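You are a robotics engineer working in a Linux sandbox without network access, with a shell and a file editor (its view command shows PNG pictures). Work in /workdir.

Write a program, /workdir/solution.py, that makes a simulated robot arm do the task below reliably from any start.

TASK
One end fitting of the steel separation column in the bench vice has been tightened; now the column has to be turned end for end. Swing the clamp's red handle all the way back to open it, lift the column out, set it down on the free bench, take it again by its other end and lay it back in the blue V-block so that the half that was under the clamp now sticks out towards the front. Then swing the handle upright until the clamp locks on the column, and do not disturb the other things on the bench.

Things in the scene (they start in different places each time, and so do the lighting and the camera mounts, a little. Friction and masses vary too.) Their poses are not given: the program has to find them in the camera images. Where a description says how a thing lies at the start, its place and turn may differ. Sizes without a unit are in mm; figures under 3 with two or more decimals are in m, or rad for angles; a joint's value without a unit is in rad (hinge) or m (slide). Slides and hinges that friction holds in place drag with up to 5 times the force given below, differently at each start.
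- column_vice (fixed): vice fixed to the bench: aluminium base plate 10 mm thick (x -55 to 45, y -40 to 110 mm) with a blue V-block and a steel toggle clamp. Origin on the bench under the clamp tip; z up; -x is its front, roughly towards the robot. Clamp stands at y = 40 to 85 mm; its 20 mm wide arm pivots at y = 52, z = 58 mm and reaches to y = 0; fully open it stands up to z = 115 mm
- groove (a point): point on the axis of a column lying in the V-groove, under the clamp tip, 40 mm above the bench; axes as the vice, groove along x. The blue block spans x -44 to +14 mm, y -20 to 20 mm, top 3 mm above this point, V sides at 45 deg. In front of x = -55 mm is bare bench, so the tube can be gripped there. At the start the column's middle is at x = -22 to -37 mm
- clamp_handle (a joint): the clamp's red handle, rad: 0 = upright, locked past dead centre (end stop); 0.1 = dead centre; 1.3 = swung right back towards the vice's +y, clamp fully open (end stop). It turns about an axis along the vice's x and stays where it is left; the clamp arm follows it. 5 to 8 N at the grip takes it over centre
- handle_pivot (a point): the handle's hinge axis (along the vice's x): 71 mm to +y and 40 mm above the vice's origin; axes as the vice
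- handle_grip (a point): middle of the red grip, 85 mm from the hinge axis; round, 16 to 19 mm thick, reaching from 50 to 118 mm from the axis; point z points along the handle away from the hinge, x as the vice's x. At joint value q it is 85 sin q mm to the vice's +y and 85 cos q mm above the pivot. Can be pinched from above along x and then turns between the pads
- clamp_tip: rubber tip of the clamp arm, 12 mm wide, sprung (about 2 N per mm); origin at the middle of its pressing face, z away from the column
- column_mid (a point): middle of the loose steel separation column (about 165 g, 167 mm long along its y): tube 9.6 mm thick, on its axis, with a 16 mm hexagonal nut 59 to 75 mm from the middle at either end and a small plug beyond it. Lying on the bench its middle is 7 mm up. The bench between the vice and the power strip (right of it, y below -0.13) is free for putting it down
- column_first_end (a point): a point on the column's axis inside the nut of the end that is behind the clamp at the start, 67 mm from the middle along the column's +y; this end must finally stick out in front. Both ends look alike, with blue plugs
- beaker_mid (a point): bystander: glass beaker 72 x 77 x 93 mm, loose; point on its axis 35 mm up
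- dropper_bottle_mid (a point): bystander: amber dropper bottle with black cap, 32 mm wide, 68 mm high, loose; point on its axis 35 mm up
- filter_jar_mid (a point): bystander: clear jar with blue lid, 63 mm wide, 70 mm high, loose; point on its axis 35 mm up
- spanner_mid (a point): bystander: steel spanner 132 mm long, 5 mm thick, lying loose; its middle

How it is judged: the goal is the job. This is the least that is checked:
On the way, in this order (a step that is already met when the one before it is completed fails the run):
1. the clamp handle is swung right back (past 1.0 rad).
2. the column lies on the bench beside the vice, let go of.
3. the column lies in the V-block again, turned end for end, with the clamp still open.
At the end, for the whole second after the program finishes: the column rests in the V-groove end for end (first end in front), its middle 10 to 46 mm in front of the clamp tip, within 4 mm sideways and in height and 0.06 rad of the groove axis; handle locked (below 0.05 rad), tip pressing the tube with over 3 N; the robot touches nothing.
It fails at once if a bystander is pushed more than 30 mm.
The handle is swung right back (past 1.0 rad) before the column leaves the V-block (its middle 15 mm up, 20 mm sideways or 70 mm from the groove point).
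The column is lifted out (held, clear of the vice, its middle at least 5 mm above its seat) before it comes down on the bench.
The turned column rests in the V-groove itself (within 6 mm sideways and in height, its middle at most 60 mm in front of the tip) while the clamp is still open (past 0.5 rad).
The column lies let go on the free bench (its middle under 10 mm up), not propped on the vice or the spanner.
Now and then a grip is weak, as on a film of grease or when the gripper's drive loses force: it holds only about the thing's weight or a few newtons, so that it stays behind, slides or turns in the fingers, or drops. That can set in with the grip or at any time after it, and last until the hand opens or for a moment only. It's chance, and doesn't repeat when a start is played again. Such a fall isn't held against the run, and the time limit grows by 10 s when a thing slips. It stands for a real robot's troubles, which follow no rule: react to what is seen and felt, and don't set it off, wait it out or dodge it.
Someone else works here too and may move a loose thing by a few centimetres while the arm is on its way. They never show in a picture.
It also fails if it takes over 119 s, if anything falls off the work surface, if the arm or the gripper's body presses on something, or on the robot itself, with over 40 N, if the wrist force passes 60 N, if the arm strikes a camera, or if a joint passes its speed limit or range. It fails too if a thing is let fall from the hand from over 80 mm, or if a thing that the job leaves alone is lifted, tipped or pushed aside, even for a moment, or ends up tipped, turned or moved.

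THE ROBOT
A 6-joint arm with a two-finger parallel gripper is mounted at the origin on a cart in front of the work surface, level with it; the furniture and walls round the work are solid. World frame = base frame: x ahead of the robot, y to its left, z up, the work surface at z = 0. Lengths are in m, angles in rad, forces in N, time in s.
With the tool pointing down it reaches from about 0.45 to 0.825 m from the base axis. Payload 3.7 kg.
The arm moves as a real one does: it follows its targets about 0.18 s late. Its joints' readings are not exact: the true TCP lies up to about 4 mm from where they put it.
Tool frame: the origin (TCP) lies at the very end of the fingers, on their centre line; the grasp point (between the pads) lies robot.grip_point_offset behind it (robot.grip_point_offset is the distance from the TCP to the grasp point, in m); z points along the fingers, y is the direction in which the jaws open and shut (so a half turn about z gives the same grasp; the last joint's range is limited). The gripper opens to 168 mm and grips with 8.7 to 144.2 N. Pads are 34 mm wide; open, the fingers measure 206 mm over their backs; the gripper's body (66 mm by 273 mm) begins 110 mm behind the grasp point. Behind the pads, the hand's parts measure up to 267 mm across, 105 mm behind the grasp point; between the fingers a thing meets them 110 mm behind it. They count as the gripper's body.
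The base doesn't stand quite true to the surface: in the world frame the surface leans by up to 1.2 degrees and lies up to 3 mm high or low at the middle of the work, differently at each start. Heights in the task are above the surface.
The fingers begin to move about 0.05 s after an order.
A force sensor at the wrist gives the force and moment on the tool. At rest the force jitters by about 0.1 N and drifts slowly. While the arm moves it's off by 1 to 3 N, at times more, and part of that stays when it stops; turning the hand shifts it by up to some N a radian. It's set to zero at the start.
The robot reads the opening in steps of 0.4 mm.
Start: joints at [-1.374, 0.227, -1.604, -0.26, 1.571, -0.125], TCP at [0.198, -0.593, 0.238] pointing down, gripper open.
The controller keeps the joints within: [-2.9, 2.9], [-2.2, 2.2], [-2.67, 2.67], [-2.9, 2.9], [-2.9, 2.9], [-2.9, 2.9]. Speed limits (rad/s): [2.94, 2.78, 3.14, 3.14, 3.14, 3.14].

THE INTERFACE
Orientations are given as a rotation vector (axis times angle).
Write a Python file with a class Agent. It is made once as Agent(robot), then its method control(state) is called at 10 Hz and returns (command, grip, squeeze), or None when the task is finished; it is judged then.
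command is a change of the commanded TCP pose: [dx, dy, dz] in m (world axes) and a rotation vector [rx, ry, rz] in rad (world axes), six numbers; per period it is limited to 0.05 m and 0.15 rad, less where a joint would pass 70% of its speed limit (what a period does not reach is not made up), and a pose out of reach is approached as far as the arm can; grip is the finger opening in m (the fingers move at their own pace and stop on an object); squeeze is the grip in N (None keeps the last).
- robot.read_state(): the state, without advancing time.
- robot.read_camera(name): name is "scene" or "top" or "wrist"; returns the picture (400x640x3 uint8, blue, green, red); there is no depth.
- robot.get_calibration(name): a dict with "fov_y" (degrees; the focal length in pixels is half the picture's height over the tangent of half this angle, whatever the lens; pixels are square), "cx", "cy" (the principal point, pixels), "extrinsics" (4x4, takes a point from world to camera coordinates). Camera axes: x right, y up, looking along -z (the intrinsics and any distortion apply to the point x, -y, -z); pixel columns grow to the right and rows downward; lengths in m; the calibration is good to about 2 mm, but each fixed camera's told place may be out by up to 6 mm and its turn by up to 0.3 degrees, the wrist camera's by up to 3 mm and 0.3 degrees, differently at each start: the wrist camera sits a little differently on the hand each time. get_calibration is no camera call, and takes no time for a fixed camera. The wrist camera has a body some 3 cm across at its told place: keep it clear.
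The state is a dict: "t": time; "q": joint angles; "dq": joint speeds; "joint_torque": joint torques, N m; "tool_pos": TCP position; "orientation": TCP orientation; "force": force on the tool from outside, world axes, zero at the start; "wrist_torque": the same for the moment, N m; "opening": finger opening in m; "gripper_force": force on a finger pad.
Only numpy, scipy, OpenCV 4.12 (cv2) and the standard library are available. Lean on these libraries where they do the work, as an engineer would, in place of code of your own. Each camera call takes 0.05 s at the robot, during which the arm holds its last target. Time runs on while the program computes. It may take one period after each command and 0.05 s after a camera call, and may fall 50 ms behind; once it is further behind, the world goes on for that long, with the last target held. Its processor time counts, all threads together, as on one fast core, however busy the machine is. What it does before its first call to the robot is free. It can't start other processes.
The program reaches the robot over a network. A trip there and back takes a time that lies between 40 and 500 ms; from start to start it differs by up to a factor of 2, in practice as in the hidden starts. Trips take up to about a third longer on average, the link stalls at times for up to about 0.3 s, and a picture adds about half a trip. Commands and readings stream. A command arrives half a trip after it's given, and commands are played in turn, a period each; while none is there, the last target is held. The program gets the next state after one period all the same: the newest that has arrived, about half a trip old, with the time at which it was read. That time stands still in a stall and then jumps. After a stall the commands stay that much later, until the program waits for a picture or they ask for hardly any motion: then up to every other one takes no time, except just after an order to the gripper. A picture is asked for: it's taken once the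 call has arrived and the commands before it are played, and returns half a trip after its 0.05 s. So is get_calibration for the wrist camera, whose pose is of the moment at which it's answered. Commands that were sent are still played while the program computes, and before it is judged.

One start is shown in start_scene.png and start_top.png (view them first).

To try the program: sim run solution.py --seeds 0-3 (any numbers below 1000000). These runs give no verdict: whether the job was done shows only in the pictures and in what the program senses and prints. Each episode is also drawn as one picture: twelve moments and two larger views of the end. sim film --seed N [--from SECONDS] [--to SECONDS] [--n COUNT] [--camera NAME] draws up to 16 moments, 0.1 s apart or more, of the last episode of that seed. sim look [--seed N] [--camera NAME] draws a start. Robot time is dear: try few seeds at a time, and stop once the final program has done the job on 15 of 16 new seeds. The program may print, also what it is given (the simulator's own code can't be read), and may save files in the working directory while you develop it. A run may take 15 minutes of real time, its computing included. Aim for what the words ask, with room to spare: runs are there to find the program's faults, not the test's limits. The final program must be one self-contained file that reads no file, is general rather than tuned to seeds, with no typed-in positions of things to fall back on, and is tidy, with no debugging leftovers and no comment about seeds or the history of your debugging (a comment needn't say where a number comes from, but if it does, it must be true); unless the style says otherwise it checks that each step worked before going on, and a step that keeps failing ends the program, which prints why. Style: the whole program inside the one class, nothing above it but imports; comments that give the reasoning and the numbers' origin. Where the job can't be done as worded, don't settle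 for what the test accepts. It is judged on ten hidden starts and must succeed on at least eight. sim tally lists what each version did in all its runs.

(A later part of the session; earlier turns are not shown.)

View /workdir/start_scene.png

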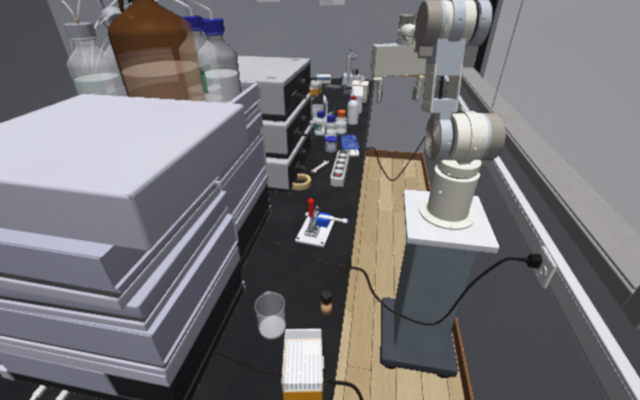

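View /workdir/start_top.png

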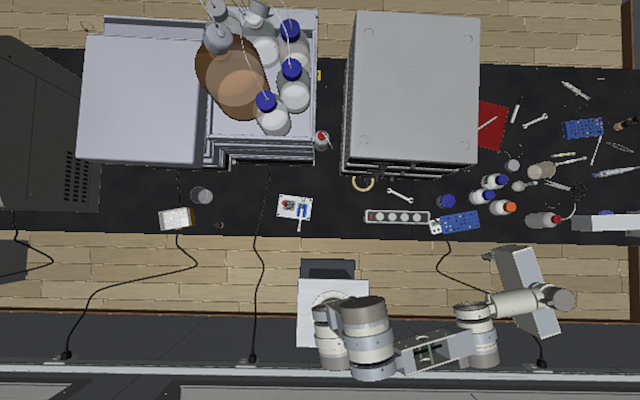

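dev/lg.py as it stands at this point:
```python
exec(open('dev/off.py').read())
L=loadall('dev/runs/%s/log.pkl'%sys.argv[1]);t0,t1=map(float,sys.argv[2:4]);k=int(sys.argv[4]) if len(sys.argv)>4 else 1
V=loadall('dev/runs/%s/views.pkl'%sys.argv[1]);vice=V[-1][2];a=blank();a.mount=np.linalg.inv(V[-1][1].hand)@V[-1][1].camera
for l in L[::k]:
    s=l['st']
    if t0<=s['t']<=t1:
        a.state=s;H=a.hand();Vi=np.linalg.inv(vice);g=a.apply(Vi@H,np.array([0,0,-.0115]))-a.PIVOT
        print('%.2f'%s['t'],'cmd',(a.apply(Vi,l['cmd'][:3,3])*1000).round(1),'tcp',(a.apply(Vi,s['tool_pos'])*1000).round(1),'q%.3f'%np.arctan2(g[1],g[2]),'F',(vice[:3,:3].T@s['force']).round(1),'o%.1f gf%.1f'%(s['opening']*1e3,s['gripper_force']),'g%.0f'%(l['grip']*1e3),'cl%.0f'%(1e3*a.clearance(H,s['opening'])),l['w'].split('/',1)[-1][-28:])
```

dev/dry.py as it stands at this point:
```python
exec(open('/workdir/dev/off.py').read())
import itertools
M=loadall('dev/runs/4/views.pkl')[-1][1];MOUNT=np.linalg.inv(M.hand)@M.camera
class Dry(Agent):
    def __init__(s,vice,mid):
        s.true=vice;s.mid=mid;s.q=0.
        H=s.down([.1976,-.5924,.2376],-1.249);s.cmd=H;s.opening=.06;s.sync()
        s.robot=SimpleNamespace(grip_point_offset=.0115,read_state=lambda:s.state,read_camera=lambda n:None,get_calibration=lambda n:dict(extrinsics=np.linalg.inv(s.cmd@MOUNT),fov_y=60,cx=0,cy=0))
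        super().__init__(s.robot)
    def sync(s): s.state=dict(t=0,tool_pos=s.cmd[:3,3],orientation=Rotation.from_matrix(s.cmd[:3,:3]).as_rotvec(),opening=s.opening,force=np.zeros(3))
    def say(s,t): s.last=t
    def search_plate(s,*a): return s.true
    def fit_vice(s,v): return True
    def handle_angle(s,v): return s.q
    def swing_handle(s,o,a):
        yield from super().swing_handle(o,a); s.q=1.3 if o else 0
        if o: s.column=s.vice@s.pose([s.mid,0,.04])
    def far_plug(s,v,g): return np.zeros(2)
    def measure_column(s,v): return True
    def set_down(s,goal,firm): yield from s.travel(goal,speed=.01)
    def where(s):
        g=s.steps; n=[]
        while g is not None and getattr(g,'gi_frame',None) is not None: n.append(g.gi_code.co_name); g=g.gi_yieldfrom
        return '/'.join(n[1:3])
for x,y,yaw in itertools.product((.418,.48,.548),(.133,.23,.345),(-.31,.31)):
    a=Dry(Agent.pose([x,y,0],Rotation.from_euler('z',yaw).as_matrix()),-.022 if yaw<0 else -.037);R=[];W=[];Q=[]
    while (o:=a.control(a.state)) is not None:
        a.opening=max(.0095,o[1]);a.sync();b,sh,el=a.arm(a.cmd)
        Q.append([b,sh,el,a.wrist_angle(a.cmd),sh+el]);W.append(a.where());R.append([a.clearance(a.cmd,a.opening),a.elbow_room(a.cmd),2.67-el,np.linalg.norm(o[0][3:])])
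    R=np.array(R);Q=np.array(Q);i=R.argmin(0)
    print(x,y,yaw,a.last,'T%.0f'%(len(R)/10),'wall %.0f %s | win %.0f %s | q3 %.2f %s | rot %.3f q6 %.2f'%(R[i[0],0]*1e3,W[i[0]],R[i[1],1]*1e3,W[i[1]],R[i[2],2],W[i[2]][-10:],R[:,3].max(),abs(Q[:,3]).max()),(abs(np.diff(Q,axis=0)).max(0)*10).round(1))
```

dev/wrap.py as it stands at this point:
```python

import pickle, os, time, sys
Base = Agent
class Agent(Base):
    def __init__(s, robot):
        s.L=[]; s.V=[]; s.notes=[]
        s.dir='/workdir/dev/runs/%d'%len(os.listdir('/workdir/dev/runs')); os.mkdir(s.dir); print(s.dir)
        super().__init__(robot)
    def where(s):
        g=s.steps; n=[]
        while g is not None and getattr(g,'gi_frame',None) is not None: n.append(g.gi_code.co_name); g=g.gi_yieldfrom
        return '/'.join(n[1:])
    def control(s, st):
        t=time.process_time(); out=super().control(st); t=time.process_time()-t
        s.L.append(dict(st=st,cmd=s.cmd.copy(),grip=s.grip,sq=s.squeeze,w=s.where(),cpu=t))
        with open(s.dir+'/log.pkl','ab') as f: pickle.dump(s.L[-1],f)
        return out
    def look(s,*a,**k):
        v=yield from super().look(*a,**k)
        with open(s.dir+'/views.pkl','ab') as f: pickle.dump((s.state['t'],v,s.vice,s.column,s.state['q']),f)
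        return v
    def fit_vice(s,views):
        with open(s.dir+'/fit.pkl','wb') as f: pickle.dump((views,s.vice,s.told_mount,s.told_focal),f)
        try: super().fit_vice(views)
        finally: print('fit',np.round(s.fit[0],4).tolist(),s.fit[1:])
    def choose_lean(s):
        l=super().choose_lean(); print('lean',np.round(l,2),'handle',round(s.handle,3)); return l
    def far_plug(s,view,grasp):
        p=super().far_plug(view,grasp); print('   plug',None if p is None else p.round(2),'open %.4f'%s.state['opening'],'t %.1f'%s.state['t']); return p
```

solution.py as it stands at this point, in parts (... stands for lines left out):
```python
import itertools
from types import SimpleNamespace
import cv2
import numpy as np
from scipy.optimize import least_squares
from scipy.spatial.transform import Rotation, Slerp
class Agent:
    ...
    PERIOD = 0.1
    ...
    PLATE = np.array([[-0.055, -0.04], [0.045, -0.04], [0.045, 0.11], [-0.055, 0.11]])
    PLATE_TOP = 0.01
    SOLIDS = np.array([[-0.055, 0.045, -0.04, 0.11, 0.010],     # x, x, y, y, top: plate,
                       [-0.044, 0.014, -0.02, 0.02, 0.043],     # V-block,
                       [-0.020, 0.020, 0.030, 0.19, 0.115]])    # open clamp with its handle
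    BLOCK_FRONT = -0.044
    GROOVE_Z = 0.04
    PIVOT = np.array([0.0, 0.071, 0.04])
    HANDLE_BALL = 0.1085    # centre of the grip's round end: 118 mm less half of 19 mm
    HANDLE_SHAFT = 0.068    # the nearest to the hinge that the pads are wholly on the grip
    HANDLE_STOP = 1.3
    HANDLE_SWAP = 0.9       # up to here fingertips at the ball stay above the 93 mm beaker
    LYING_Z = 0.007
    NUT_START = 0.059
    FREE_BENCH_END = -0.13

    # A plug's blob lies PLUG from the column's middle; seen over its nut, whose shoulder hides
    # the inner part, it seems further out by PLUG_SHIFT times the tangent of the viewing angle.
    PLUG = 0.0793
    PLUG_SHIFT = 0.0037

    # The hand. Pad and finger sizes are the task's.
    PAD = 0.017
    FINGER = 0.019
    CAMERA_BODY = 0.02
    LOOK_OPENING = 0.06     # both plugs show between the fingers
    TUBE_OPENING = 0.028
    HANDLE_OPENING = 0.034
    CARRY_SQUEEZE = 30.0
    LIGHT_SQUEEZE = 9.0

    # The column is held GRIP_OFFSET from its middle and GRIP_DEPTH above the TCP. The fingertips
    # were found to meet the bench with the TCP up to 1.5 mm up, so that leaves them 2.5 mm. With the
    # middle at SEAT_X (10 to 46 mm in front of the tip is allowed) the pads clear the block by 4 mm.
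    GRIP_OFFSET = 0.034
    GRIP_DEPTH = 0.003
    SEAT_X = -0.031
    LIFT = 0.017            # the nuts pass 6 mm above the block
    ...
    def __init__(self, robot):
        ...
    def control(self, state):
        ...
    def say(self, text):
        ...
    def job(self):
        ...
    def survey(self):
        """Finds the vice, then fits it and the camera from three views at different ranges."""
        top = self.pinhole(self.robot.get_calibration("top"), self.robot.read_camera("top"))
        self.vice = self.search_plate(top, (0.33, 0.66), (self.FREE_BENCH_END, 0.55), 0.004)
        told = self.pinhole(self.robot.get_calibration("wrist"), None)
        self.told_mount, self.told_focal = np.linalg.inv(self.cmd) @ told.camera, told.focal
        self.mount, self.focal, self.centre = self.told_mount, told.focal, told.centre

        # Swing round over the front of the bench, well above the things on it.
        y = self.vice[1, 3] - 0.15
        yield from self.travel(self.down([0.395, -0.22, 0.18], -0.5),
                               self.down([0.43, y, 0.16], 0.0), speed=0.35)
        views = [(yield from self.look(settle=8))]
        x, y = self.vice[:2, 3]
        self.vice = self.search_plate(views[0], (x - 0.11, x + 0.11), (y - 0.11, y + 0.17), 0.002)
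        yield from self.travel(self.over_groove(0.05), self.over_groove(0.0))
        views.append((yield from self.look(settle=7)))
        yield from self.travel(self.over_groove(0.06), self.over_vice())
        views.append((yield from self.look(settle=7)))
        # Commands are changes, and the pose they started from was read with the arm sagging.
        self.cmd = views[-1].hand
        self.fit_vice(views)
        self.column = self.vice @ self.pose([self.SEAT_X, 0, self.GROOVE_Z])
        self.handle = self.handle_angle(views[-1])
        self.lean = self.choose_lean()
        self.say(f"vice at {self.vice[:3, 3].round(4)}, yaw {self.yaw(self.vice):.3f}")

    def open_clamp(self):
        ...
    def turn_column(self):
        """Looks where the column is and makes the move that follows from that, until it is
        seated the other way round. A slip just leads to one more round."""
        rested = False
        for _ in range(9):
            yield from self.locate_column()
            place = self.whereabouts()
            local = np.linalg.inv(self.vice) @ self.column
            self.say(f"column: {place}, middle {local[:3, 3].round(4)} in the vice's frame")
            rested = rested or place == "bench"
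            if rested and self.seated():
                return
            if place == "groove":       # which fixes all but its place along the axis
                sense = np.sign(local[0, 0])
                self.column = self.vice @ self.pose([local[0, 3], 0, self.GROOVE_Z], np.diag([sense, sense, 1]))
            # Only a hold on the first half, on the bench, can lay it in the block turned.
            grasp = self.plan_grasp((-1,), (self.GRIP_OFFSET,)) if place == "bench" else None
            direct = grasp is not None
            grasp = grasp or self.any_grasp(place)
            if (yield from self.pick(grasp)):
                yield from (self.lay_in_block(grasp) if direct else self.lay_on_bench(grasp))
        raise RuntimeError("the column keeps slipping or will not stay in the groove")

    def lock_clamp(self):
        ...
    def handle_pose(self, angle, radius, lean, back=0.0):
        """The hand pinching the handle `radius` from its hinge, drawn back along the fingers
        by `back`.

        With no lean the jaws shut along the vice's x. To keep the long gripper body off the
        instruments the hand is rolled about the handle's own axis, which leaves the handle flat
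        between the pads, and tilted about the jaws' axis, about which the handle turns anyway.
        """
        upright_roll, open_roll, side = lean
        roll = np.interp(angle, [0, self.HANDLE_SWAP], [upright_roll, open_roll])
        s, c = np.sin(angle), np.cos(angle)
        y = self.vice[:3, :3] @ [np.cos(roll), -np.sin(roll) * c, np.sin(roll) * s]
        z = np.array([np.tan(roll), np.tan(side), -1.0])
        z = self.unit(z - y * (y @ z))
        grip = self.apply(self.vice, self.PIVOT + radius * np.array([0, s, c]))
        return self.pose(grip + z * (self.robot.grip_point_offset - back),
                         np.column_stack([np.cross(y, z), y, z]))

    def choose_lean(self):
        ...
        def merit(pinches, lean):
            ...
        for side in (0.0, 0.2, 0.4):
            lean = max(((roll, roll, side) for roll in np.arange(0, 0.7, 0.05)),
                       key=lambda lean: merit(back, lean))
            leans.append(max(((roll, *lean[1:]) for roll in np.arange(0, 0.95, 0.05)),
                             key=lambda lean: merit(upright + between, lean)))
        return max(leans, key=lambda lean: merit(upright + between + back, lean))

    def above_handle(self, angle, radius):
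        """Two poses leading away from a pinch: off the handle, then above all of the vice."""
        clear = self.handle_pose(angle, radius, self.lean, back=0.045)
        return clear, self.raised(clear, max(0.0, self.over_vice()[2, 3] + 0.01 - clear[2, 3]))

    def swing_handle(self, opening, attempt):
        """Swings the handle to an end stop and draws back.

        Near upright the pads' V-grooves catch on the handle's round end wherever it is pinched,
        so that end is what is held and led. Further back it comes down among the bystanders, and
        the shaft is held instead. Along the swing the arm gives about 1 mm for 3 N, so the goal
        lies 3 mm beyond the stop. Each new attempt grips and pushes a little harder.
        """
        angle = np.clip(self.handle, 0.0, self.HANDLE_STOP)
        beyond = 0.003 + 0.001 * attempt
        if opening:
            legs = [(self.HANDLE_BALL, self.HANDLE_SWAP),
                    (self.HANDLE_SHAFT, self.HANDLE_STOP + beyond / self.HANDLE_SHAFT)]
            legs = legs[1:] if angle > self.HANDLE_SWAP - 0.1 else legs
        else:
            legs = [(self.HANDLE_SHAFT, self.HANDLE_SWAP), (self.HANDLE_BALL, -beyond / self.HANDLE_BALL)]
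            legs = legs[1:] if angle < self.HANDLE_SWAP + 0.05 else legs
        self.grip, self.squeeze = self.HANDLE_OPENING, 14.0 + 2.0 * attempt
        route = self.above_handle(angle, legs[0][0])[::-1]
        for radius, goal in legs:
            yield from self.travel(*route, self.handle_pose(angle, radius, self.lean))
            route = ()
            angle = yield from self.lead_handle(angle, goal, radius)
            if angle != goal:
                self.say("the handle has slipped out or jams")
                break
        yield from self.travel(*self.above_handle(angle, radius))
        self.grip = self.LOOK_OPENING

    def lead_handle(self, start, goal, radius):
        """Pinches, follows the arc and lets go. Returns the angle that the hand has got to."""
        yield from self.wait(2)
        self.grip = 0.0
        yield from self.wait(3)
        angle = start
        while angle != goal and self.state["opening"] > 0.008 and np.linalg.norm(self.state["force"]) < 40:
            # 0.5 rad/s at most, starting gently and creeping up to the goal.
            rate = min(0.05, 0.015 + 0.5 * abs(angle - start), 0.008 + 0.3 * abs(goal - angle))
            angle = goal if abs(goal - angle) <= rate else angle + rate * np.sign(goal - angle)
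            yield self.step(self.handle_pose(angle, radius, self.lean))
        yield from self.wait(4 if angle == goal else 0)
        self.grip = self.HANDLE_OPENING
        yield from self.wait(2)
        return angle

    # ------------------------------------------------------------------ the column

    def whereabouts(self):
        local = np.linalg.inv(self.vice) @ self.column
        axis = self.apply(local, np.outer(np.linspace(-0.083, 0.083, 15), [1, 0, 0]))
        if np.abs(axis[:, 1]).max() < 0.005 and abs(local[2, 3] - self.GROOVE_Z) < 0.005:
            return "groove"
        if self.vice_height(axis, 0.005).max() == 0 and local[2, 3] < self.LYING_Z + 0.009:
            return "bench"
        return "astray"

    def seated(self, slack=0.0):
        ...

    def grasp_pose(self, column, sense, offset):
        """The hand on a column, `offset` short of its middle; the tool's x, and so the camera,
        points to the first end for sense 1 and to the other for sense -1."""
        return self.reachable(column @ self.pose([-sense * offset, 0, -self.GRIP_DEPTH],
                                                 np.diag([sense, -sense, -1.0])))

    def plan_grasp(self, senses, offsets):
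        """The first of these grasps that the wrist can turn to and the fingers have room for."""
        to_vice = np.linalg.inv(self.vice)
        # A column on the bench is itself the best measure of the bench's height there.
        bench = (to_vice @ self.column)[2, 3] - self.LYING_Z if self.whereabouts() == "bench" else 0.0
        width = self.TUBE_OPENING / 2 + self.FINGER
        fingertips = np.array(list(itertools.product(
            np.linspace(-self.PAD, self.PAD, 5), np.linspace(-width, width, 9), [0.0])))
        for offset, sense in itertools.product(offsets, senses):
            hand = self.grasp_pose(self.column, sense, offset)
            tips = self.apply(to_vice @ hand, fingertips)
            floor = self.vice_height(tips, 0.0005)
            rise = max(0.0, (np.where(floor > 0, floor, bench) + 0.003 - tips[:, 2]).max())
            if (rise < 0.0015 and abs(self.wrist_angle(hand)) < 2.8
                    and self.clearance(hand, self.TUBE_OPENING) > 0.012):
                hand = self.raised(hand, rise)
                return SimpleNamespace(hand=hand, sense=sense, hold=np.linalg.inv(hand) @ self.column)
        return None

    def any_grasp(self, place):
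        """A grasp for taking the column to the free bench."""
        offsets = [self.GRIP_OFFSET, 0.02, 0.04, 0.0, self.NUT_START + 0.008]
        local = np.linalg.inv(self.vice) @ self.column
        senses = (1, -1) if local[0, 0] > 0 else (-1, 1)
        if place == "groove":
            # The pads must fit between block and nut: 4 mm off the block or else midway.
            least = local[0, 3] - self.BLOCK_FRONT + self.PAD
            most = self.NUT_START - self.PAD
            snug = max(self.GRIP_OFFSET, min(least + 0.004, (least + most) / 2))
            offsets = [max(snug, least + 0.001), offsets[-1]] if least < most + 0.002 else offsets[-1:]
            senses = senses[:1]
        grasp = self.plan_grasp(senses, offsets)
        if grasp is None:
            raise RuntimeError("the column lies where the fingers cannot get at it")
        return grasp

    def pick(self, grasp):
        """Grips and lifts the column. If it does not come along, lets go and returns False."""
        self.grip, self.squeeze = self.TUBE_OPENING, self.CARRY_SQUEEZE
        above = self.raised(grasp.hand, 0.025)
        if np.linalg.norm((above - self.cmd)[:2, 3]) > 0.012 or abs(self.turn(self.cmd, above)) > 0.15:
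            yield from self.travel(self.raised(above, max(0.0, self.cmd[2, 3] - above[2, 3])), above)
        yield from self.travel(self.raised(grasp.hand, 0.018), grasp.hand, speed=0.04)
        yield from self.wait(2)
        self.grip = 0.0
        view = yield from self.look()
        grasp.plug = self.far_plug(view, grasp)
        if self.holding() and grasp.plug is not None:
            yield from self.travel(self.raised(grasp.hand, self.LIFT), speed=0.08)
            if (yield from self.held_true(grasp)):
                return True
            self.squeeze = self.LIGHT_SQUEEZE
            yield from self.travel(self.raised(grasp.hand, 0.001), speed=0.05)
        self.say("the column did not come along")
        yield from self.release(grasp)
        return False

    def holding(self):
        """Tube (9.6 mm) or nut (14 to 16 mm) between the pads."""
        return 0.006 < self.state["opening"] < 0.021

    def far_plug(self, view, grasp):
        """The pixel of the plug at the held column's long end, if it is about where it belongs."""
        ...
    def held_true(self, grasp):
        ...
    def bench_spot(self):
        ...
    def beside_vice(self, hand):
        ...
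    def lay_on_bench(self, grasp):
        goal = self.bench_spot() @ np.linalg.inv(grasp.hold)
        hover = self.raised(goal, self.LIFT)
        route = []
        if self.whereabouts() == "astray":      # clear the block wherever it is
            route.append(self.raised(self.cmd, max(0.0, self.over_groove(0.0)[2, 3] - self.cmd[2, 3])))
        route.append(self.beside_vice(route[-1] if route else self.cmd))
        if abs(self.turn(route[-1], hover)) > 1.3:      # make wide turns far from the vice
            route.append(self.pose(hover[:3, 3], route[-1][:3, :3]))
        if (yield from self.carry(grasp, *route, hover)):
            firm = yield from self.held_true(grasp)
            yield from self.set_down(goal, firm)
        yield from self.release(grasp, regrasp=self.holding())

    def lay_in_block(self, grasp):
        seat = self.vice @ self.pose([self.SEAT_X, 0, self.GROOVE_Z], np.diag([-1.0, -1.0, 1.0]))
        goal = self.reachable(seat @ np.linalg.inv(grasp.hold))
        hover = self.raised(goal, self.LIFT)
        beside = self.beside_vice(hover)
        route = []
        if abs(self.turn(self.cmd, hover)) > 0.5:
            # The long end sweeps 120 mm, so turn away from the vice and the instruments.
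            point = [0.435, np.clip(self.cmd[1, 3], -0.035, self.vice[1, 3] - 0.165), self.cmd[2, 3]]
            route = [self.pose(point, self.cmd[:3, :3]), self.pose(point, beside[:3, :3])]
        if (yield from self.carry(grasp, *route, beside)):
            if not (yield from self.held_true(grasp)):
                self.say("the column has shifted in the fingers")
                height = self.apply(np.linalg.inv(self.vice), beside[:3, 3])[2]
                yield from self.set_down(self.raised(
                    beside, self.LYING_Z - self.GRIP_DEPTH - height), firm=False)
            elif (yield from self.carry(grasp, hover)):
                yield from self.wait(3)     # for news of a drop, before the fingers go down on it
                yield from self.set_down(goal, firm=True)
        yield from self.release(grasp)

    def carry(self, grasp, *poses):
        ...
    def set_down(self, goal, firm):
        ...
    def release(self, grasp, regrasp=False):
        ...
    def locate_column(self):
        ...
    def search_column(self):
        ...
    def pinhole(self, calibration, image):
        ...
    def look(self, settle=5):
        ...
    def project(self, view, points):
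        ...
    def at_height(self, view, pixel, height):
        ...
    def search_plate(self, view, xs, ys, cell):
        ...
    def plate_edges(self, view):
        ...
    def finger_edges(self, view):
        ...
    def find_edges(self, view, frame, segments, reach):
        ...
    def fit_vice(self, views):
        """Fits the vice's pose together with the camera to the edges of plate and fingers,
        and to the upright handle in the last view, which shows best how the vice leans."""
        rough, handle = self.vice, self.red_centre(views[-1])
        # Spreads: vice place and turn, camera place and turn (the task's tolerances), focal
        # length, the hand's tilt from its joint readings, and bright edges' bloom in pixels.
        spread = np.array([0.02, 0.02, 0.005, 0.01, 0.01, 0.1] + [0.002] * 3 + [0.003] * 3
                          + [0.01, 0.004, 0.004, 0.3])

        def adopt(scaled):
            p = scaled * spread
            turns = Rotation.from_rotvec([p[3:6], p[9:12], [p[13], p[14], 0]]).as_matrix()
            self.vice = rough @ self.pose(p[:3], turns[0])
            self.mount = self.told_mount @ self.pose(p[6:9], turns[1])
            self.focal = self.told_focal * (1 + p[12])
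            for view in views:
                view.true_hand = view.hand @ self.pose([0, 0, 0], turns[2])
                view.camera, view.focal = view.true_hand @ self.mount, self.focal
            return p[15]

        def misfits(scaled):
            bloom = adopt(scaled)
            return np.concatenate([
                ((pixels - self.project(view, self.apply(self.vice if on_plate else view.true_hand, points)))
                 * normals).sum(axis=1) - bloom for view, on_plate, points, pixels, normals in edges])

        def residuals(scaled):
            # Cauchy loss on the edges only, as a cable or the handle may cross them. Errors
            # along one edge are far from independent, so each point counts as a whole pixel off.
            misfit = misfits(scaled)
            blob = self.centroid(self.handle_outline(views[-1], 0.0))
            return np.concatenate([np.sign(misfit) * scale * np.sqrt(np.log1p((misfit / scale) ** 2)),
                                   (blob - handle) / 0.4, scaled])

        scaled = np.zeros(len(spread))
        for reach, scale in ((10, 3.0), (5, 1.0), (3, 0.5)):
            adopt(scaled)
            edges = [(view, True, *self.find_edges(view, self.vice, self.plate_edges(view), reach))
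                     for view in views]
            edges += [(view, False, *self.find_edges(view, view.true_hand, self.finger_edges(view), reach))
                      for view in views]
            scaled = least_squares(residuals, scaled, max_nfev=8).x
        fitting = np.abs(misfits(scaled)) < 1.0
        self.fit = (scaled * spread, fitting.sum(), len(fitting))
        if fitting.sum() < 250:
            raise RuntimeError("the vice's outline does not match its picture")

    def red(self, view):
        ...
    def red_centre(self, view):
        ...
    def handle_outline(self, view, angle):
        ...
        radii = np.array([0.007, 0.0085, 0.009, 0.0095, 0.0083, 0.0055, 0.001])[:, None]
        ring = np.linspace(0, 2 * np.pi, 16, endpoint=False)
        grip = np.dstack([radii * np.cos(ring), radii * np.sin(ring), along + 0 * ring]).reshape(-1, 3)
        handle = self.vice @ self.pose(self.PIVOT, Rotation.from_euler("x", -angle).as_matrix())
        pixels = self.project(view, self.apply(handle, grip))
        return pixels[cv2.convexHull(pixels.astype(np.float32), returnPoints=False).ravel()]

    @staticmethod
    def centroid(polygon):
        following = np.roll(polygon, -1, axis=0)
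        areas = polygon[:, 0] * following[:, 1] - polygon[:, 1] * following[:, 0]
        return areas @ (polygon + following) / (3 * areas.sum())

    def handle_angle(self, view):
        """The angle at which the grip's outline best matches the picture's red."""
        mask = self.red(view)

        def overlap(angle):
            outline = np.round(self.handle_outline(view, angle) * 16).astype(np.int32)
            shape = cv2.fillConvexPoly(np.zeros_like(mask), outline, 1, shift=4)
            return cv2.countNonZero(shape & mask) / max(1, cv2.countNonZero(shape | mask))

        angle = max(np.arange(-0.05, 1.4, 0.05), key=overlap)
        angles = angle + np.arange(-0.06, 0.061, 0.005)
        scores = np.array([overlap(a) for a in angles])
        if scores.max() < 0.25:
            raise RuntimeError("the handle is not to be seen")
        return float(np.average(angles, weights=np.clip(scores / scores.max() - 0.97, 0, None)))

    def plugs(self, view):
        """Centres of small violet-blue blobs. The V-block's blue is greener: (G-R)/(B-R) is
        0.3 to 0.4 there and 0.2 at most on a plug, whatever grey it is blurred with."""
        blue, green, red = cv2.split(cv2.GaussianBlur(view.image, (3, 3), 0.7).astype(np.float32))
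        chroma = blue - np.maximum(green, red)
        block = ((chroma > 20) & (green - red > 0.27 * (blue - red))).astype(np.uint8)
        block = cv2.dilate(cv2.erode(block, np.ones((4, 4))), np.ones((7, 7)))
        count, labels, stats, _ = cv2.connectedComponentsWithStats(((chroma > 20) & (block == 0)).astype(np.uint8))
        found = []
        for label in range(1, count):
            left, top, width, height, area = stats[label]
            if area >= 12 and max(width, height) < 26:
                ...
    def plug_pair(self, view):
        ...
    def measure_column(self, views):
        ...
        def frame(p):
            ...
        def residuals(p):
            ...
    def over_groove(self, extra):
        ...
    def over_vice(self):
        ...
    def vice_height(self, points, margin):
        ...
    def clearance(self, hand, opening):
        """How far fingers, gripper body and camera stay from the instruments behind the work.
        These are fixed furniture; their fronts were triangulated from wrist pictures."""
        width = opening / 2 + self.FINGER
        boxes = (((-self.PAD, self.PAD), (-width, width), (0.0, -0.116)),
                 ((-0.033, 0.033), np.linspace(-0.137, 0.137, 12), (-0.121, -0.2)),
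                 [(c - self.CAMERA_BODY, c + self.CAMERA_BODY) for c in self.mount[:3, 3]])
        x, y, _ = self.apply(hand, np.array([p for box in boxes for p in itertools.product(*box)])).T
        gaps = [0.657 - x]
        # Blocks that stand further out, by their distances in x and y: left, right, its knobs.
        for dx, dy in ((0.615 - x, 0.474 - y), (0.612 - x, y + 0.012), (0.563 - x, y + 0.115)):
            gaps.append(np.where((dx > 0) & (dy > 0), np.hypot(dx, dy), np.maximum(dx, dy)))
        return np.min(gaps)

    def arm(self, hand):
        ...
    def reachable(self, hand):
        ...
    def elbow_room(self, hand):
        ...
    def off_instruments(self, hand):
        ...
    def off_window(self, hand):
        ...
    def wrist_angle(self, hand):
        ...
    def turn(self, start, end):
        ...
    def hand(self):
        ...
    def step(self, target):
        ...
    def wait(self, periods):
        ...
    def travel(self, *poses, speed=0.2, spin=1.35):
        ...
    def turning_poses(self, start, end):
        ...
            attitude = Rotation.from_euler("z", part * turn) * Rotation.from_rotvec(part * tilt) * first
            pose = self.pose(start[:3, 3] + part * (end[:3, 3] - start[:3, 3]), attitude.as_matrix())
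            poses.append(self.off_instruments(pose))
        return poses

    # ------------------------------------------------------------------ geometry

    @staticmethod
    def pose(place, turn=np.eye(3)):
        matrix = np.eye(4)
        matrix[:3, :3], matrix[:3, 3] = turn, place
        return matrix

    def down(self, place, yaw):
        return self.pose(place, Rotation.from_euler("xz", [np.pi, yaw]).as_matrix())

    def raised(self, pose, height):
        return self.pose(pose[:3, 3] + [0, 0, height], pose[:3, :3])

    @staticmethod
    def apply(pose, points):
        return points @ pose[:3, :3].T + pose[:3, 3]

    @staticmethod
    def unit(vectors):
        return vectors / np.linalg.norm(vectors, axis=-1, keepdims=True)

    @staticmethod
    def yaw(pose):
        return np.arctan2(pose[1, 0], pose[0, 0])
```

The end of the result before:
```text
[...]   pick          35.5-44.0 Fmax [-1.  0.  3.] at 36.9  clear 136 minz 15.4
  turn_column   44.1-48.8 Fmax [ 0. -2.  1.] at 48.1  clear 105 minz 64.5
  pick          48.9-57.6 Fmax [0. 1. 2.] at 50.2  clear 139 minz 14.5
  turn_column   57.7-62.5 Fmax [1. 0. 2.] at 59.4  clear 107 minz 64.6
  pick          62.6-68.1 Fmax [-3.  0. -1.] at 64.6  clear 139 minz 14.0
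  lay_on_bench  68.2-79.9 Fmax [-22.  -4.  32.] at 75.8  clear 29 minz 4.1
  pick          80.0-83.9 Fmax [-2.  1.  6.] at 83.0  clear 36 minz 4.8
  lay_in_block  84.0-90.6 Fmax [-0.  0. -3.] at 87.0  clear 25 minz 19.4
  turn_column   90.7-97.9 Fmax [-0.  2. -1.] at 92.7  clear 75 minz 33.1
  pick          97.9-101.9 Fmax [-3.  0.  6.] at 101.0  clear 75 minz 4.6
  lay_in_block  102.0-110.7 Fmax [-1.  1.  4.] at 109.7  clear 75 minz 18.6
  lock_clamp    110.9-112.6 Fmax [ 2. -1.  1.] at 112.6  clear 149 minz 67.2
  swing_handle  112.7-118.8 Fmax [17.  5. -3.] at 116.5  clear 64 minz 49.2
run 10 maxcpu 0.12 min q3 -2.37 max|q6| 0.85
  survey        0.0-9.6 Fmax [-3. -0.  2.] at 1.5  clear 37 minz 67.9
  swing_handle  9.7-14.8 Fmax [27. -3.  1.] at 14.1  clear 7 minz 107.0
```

```bash
cd /workdir; python3 dev/lg.py 10 13.2 15.2 | cut -c1-130; sim film --seed 28 --from 14.4 --to 15.0 --n 4 --camera wrist; python3 dev/lg.py 9 73.5 76.3 3| cut -c1-130; python3 - <<'E'
exec(open('/workdir/dev/off.py').read())
V=loadall('dev/runs/9/views.pkl');print([round(v[0],1) for v in V])
I=[v[1].image for v in V if 30<v[0]<81];I+=[I[0]*0]*(-len(I)%5)
cv2.imwrite('dev/o.png',np.vstack([np.hstack([x[:320,170:490] for x in I[i:i+5]]) for i in range(0,len(I),5)]))
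E
```

View /workdir/dev/o.png

View /workdir/pics/film_14_28.png

```text
13.20 cmd [  4.  105.2 133.5] tcp [  2.9  80.1 140. ] q0.045 F [-8.2 -3.9  4.9] o17.6 gf14.0 g0 cl24 swing_handle/lead_handle
13.32 cmd [  4.2 110.2 131.7] tcp [  3.2  85.5 139.5] q0.097 F [-5.4 -3.   3.7] o17.6 gf14.0 g0 cl23 swing_handle/lead_handle
13.39 cmd [  4.4 115.  129.6] tcp [  3.3  89.4 138.9] q0.133 F [-3.9 -1.6  3.8] o17.6 gf14.0 g0 cl23 swing_handle/lead_handle
13.51 cmd [  4.6 119.8 127.3] tcp [  3.6  95.3 137.7] q0.191 F [-3.  -1.2  3.6] o17.6 gf14.0 g0 cl22 swing_handle/lead_handle
13.62 cmd [  4.9 124.4 124.8] tcp [  4.  100.8 136.2] q0.244 F [-0.8  0.3  1.2] o18.0 gf0.6 g0 cl21 swing_handle/lead_handle
13.72 cmd [  5.1 128.9 122. ] tcp [  4.2 105.1 133.4] q0.291 F [-1.7  0.4  0.6] o27.3 gf0.0 g0 cl20 swing_handle/lead_handle
13.79 cmd [  5.3 133.3 119. ] tcp [  4.3 108.8 131.7] q0.329 F [-0.9  0.2  1.3] o29.5 gf0.0 g0 cl20 swing_handle/lead_handle
13.90 cmd [  5.5 137.5 115.7] tcp [  4.8 113.9 129.7] q0.382 F [-1.  -1.5  1. ] o29.9 gf0.5 g0 cl19 swing_handle/lead_handle
14.01 cmd [  5.7 141.6 112.3] tcp [  5.1 119.1 127.5] q0.436 F [ 0.3 -0.9  2.4] o29.9 gf1.4 g0 cl18 swing_handle/lead_handle
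14.12 cmd [  5.8 145.5 108.7] tcp [  9.2 121.8 126.6] q0.464 F [27.  -3.   1.5] o18.3 gf12.4 g0 cl16 swing_handle/lead_handle
14.22 cmd [  6.  149.  105.1] tcp [  9.9 126.4 124.3] q0.513 F [16.8 -0.8  3.6] o17.6 gf14.0 g0 cl14 swing_handle/lead_handle
14.32 cmd [  6.1 151.3 102.5] tcp [ 10.  131.  121.7] q0.563 F [17.6 -0.1  5.1] o17.6 gf14.0 g0 cl14 swing_handle/lead_handle
14.38 cmd [  6.2 152.9 100.6] tcp [ 10.1 134.  119.8] q0.596 F [16.2  0.1  5.6] o17.6 gf14.0 g0 cl13 swing_handle/lead_handle
14.51 cmd [  6.2 154.   99.3] tcp [ 10.2 139.5 115.9] q0.659 F [15.3 -0.3  6.1] o17.6 gf14.0 g0 cl12 swing_handle/lead_handle
14.61 cmd [  6.2 154.7  98.4] tcp [ 10.3 143.7 112.6] q0.709 F [15.   1.3  7.2] o17.6 gf14.0 g0 cl11 swing_handle/lead_handle
14.71 cmd [  6.2 154.7  98.4] tcp [ 10.3 147.2 109.4] q0.753 F [15.4  3.5  8.9] o17.6 gf14.0 g0 cl10 wing_handle/lead_handle/wait
14.80 cmd [  6.2 154.7  98.4] tcp [ 10.3 149.7 107. ] q0.785 F [15.8  3.5  9.4] o17.6 gf14.2 g0 cl7 wing_handle/lead_handle/wait
picture: /workdir/pics/part_1_28.png
73.77 cmd [-20.5 -96.5   5.7] tcp [-20.6 -96.4   6.6] q-1.701 F [-1.   0.7  0.3] o13.5 gf9.0 g0 cl67 lay_on_bench/set_down
74.08 cmd [-20.5 -96.4   5.3] tcp [-20.5 -96.4   6.2] q-1.703 F [-0.9  0.7  0.6] o13.5 gf9.0 g0 cl67 lay_on_bench/set_down
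74.35 cmd [-20.5 -96.4   4.8] tcp [-20.5 -96.4   5.8] q-1.706 F [-0.6  0.6  0.6] o13.5 gf9.0 g0 cl67 lay_on_bench/set_down
74.67 cmd [-20.5 -96.4   4.4] tcp [-20.5 -96.4   5.3] q-1.709 F [-0.9  0.5  0.3] o13.5 gf9.0 g0 cl67 lay_on_bench/set_down
74.97 cmd [-20.5 -96.4   4. ] tcp [-20.5 -96.3   4.8] q-1.711 F [-0.5  0.4  0.5] o13.5 gf9.0 g0 cl67 lay_on_bench/set_down
75.28 cmd [-20.5 -96.4   4.5] tcp [-20.4 -96.3   4.5] q-1.713 F [-3.3  0.6  5.7] o13.5 gf12.8 g0 cl67 lay_on_bench/set_down
75.58 cmd [-20.5 -96.4   4.5] tcp [-20.2 -96.3   4.2] q-1.715 F [-12.    0.5  19.3] o13.5 gf22.6 g22 cl67 lay_on_bench/release/wai
75.87 cmd [-20.7 -96.5  14.5] tcp [-20.7 -97.    4.2] q-1.715 F [-20.7  -4.6  27.5] o15.7 gf13.8 g22 cl67 lay_on_bench/release/tra
76.17 cmd [-21.1 -96.6  29.5] tcp [-21.2 -97.5   4.8] q-1.711 F [-0.5 -2.5  2.9] o20.9 gf1.4 g22 cl67 lay_on_bench/release/travel
[4.1, 7.1, 9.6, 23.2, 25.7, 27.2, 30.7, 34.0, 35.9, 39.9, 41.4, 44.5, 47.4, 49.3, 53.4, 55.0, 58.2, 61.1, 63.0, 67.2, 68.7, 71.1, 80.4, 82.9, 84.4, 88.1, 91.1, 94.0, 95.9, 98.4, 100.9, 102.4, 103.8, 111.4]
```

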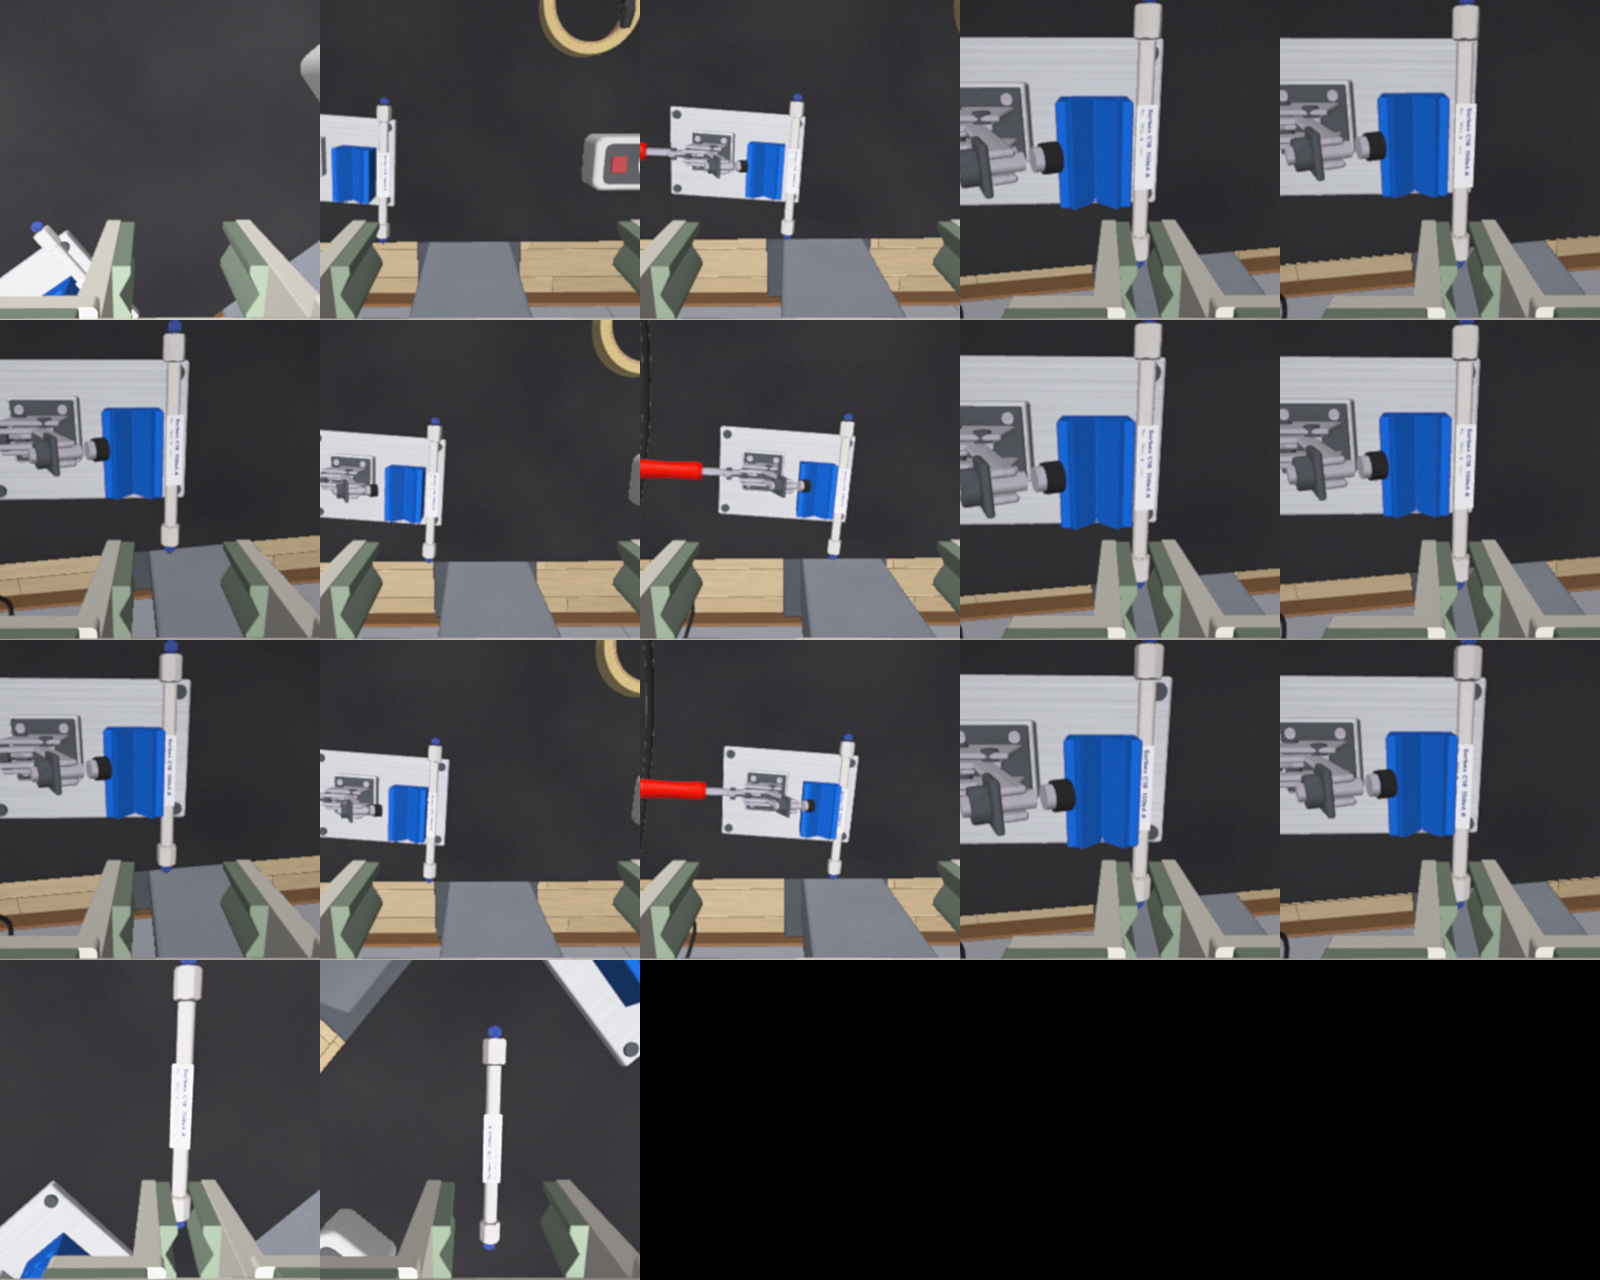

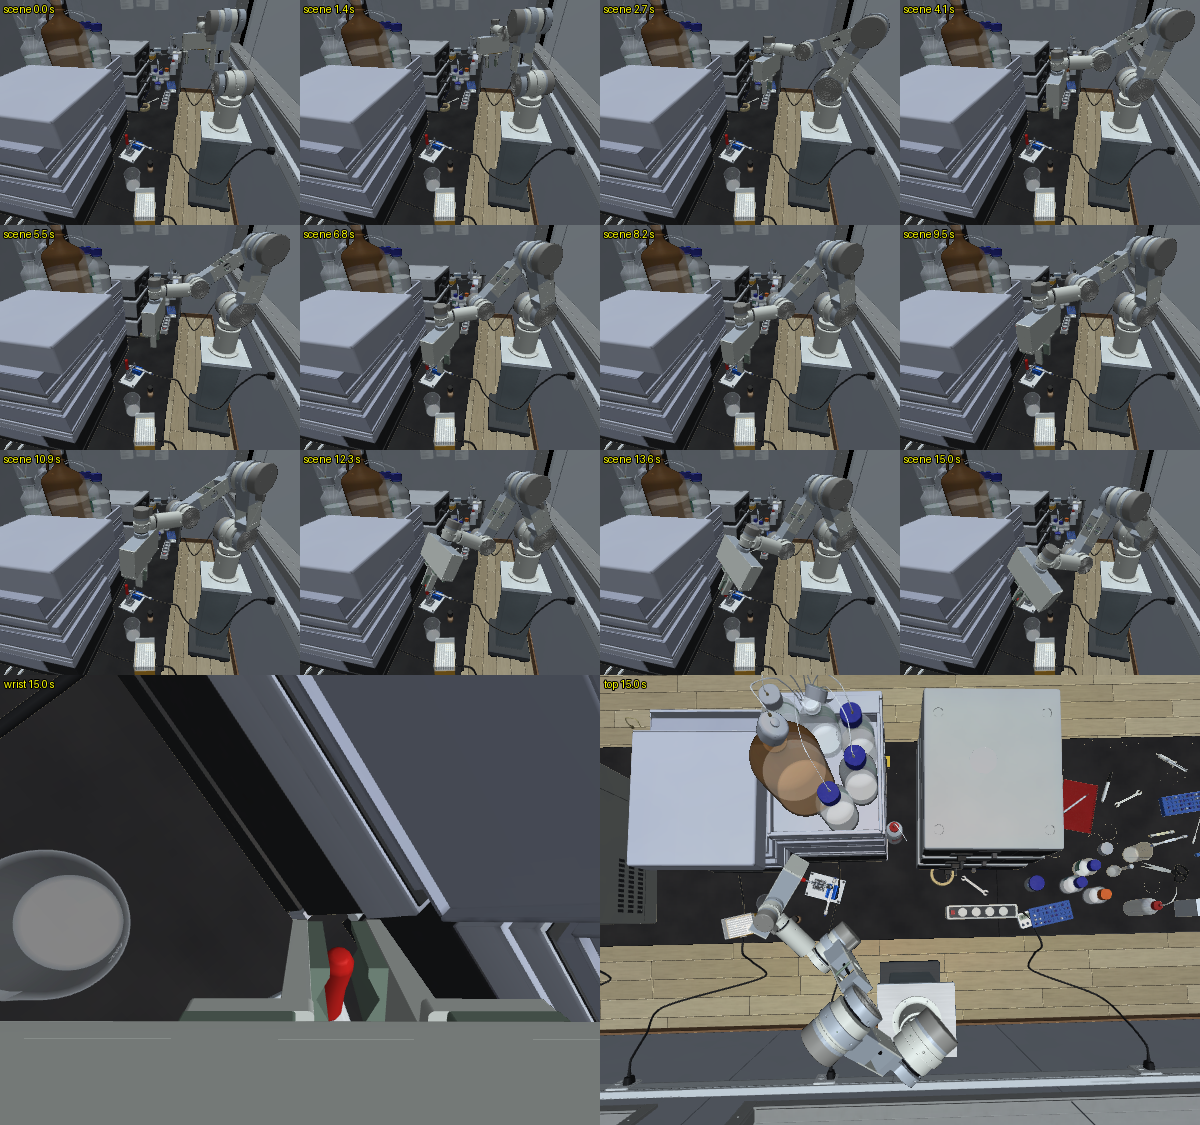

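```bash
cd /workdir; python3 - <<'E'
exec(open('dev/ed.py').read());e=Ed()
e.r("    HANDLE_SWAP = 0.9       # up to here fingertips at the ball stay above the 93 mm beaker\n","")
e.r("HANDLE_OPENING = 0.034","HANDLE_OPENING = 0.032")
e.r("[0, self.HANDLE_SWAP], [upright_roll","[0, self.swap_angle(side)], [upright_roll")
e.between("    def choose_lean(","    def above_handle",'''    @staticmethod
    def swap_angle(side):
        """Where the pinch changes between the handle's round end and its shaft. Up to 0.9 rad
        fingertips at the end stay above the 93 mm beaker; and the shaft must cross the pads at
        about that angle to lie on both their ridges, which a tilted hand has sooner."""
        return 0.9 - 0.8 * side

    def choose_lean(self):
        """The least lean that keeps the hand 16 mm off the instruments over the whole swing,
        since leaning brings the body's other end down towards the bystanders."""
        def merit(lean, parts):
            swap = self.swap_angle(lean[2])
            pinches = [(part * swap, self.HANDLE_BALL) for part in parts]
            pinches += [(swap, self.HANDLE_SHAFT), (self.HANDLE_STOP + 0.05, self.HANDLE_SHAFT)]
            room = min(self.clearance(self.handle_pose(*pinch, lean), self.HANDLE_OPENING)
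                       for pinch in pinches)
            return min(room, 0.016) - 0.015 * (lean[1] + 0.4 * lean[2]) - 0.003 * lean[0]

        whole_swing = (0.0, 0.33, 0.67, 1.0)
        leans = []
        for side in (0.0, 0.2, 0.4):
            lean = max(((roll, roll, side) for roll in np.arange(0, 0.7, 0.05)),
                       key=lambda lean: merit(lean, (1.0,)))
            leans.append(max(((roll, *lean[1:]) for roll in np.arange(0, 0.95, 0.05)),
                             key=lambda lean: merit(lean, whole_swing)))
        return max(leans, key=lambda lean: merit(lean, whole_swing))

''')
e.between("        beyond = 0.003","        self.grip, self.squeeze = self.HANDLE_OPENING","""        swap, beyond = self.swap_angle(self.lean[2]), 0.003 + 0.001 * attempt
        if opening:
            legs = [(self.HANDLE_BALL, swap), (self.HANDLE_SHAFT, self.HANDLE_STOP + beyond / self.HANDLE_SHAFT)]
            legs = legs[1:] if angle > swap - 0.05 else legs
        else:
            legs = [(self.HANDLE_SHAFT, swap), (self.HANDLE_BALL, -beyond / self.HANDLE_BALL)]
            legs = legs[1:] if angle < swap + 0.05 else legs
""")
e.r("(0.615 - x, 0.474 - y)","(0.613 - x, 0.471 - y)")
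e.between("    def plan_grasp(","    def any_grasp",'''    def fingertips(self, hand):
        """Points of the vice's frame that cover the area swept by the closing fingers' tips."""
        width = self.TUBE_OPENING / 2 + self.FINGER
        return self.apply(np.linalg.inv(self.vice) @ hand, np.array(list(itertools.product(
            np.linspace(-self.PAD, self.PAD, 5), np.linspace(-width, width, 9), [0.0]))))

    def plan_grasp(self, senses, offsets):
        """The first of these grasps that the wrist can turn to and the fingers have room for."""
        # A column on the bench is itself the best measure of the bench's height there.
        bench = self.column_in_vice()[2, 3] - self.LYING_Z if self.whereabouts() == "bench" else 0.0
        for offset, sense in itertools.product(offsets, senses):
            hand = self.grasp_pose(self.column, sense, offset)
            tips = self.fingertips(hand)
            floor = self.vice_height(tips, 0.0005)
            rise = max(0.0, (np.where(floor > 0, floor, bench) + 0.003 - tips[:, 2]).max())
            if (rise < 0.0015 and abs(self.wrist_angle(hand)) < 2.8
                    and self.clearance(hand, self.TUBE_OPENING) > 0.012):
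                hand = self.raised(hand, rise)
                return SimpleNamespace(hand=hand, sense=sense, hold=np.linalg.inv(hand) @ self.column,
                                       by_nut=offset > self.NUT_START, plug=None)
        return None

''')
e.s=e.s.replace("local = np.linalg.inv(self.vice) @ self.column","local = self.column_in_vice()")
e.r("    def whereabouts(self):\n","""    def column_in_vice(self):
        return np.linalg.inv(self.vice) @ self.column

    def whereabouts(self):
""")
e.between("        self.grip = 0.0\n        view = yield from self.look()\n        grasp.plug","    def holding",'''        self.grip = 0.0
        grasp.plug = self.far_plug((yield from self.look()), grasp)
        if self.holding() and (grasp.by_nut or grasp.plug is not None):
            yield from self.travel(self.raised(grasp.hand, self.LIFT), speed=0.08)
            # Held by a nut its far plug is out of the picture, but it only goes to the bench.
            if grasp.by_nut or (yield from self.held_true(grasp)):
                return True
            self.squeeze = self.LIGHT_SQUEEZE
            yield from self.travel(self.raised(grasp.hand, 0.001), speed=0.05)
        self.say("the column did not come along")
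        yield from self.release(grasp)
        return False

''')
e.r("""        goal = self.bench_spot() @ np.linalg.inv(grasp.hold)
""","""        goal = self.bench_spot() @ np.linalg.inv(grasp.hold)
        # If the hand had to tilt to reach the column, a fingertip's corner hangs lower.
        goal = self.raised(goal, self.LYING_Z - self.GRIP_DEPTH - self.fingertips(goal)[:, 2].min())
""")
e.r("            firm = yield from self.held_true(grasp)\n","            firm = not grasp.by_nut and (yield from self.held_true(grasp))\n")
e.r("""        hover = self.raised(goal, self.LIFT)
        beside =""","""        # If the hand has to tilt to reach the block, the column's long end hangs lower.
        far_end = self.apply(goal @ grasp.hold, np.array([-self.PLUG, 0, 0]))
        hover = self.raised(goal, self.LIFT + max(0.0, seat[2, 3] - far_end[2]))
        beside =""")
e.between("""        yield from self.travel(self.over_groove(0.05), self.over_groove(0.0))
        views.append""","        self.column = self.vice @ self.pose([self.SEAT_X","""        for _ in range(2):
            yield from self.travel(self.over_groove(0.05), self.over_groove(0.0))
            views.append((yield from self.look(settle=7)))
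            yield from self.travel(self.over_groove(0.06), self.over_vice())
            views.append((yield from self.look(settle=7)))
            # Commands are changes, and the pose they started from was read with the arm sagging.
            self.cmd = views[-1].hand
            if self.fit_vice(views):
                break
        else:
            raise RuntimeError("the vice's outline does not match its pictures")
""")
e.between("        fitting = np.abs(misfits","    def red(","""        fitting = np.abs(misfits(scaled)) < 1.0
        return fitting.sum() > 250 and fitting.mean() > 0.7

""")
e.r('''which shows best how the vice leans."""''','''which shows best how the vice leans.
        Returns whether most of the edges agree with the result."""''')
e.save()
s=open('dev/wrap.py').read()
s=s.replace("""        try: super().fit_vice(views)
        finally: print('fit',np.round(s.fit[0],4).tolist(),s.fit[1:])
""","""        ok=super().fit_vice(views); print('fit',ok,((s.mount-s.told_mount)[:3,3]*1e3).round(1),round(s.focal/s.told_focal,4),s.vice[:2,2].round(3)); return ok
""")
open('dev/wrap.py','w').write(s)
s=open('dev/dry.py').read().replace("for x,y,yaw in itertools.product((.418,.48,.548),(.133,.23,.345),(-.31,.31)):","for x,y,yaw in [(.5435,.3254,-.284),(.522,.33,-.276),*itertools.product((.418,.48,.548),(.122,.23,.335),(-.3,.3))]:").replace("a.last,","a.last,np.round(a.lean,2),")
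open('dev/dry.py','w').write(s)
E
python3 dev/dry.py | cut -c1-170
```

```text
0.5435 0.3254 -0.284 done [0.5 0.5 0.2] T60 wall 5 open_clamp/swing_handle | win 47 survey/travel | q3 0.13 y_on_bench | rot 0.133 q6 2.45 [0.8 0.6 0.7 1.5 0.8]
0.522 0.33 -0.276 done [0.35 0.35 0.4 ] T61 wall 15 open_clamp/swing_handle | win 47 survey/travel | q3 0.13 y_on_bench | rot 0.133 q6 2.45 [0.8 0.6 0.7 1.6 0.7]
0.418 0.122 -0.3 done [0. 0. 0.] T59 wall 21 turn_column/lay_in_block | win 19 survey/travel | q3 0.06 vey/travel | rot 0.135 q6 2.59 [0.8 0.5 0.7 1.4 0.7]
0.418 0.122 0.3 done [0. 0. 0.] T60 wall 26 turn_column/lay_in_block | win 18 survey/travel | q3 0.06 y_in_block | rot 0.134 q6 2.59 [0.8 0.6 0.7 1.4 0.8]
0.418 0.23 -0.3 done [0. 0. 0.] T60 wall 29 turn_column/lay_on_bench | win 31 lock_clamp/travel | q3 0.12 y_in_block | rot 0.132 q6 2.51 [0.8 0.5 0.7 1.4 0.7]
0.418 0.23 0.3 done [0. 0. 0.] T59 wall 30 turn_column/lay_on_bench | win 29 survey/travel | q3 0.06 olumn/pick | rot 0.133 q6 2.51 [0.8 0.5 0.7 1.4 0.7]
0.418 0.335 -0.3 done [0.  0.  0.2] T61 wall 26 turn_column/lay_on_bench | win 47 survey/travel | q3 0.08 y_in_block | rot 0.134 q6 2.45 [0.8 0.5 0.7 1.5 0.6]
0.418 0.335 0.3 done [0. 0. 0.] T60 wall 25 turn_column/lay_on_bench | win 30 survey/travel | q3 0.12 y_in_block | rot 0.134 q6 2.45 [0.8 0.5 0.7 1.4 0.7]
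0.48 0.122 -0.3 done [0.   0.15 0.2 ] T59 wall 16 lock_clamp/swing_handle | win 41 lock_clamp/travel | q3 0.08 y_in_block | rot 0.134 q6 2.59 [0.8 0.7 0.7 1.5 0.8]
0.48 0.122 0.3 done [0. 0. 0.] T58 wall 23 turn_column/lay_in_block | win 31 lock_clamp/travel | q3 0.08 y_in_block | rot 0.134 q6 2.59 [0.8 0.5 0.7 1.4 0.8]
0.48 0.23 -0.3 done [0.   0.15 0.2 ] T60 wall 16 lock_clamp/swing_handle | win 56 survey/travel | q3 0.12 y_in_block | rot 0.133 q6 2.51 [0.8 0.6 0.7 1.5 0.6]
0.48 0.23 0.3 done [0. 0. 0.] T59 wall 30 turn_column/lay_on_bench | win 30 lock_clamp/travel | q3 0.12 y_in_block | rot 0.134 q6 2.51 [0.8 0.5 0.7 1.4 0.7]
0.48 0.335 -0.3 done [0.   0.15 0.2 ] T61 wall 16 lock_clamp/swing_handle | win 47 survey/travel | q3 0.13 y_on_bench | rot 0.135 q6 2.45 [0.8 0.5 0.7 1.5 0.6]
0.48 0.335 0.3 done [0. 0. 0.] T60 wall 25 turn_column/lay_on_bench | win 47 survey/travel | q3 0.14 y_in_block | rot 0.134 q6 2.45 [0.8 0.5 0.7 1.4 0.6]
0.548 0.122 -0.3 done [0.5 0.5 0.4] T59 wall 16 open_clamp/swing_handle | win 66 survey/travel | q3 0.08 y_in_block | rot 0.134 q6 2.59 [0.8 0.8 0.7 1.7 1. ]
0.548 0.122 0.3 done [0.8  0.15 0.  ] T57 wall 16 lock_clamp/swing_handle | win 66 survey/travel | q3 0.08 y_in_block | rot 0.135 q6 2.59 [0.8 0.6 0.7 1.4 0.7]
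0.548 0.23 -0.3 done [0.5 0.5 0.4] T60 wall 16 open_clamp/swing_handle | win 56 survey/travel | q3 0.12 y_in_block | rot 0.135 q6 2.51 [0.8 0.7 0.7 1.6 1. ]
0.548 0.23 0.3 done [0.8  0.15 0.  ] T58 wall 16 lock_clamp/swing_handle | win 56 survey/travel | q3 0.12 y_in_block | rot 0.134 q6 2.51 [0.8 0.5 0.7 1.4 0.6]
0.548 0.335 -0.3 done [0.5 0.5 0.2] T60 wall -4 open_clamp/swing_handle | win 47 survey/travel | q3 0.13 y_on_bench | rot 0.134 q6 2.45 [0.8 0.6 0.7 1.5 0.8]
0.548 0.335 0.3 done [0.7  0.35 0.4 ] T59 wall 8 open_clamp/swing_handle | win 47 survey/travel | q3 0.14 y_in_block | rot 0.134 q6 2.45 [0.8 0.6 0.7 1.5 0.8]
```

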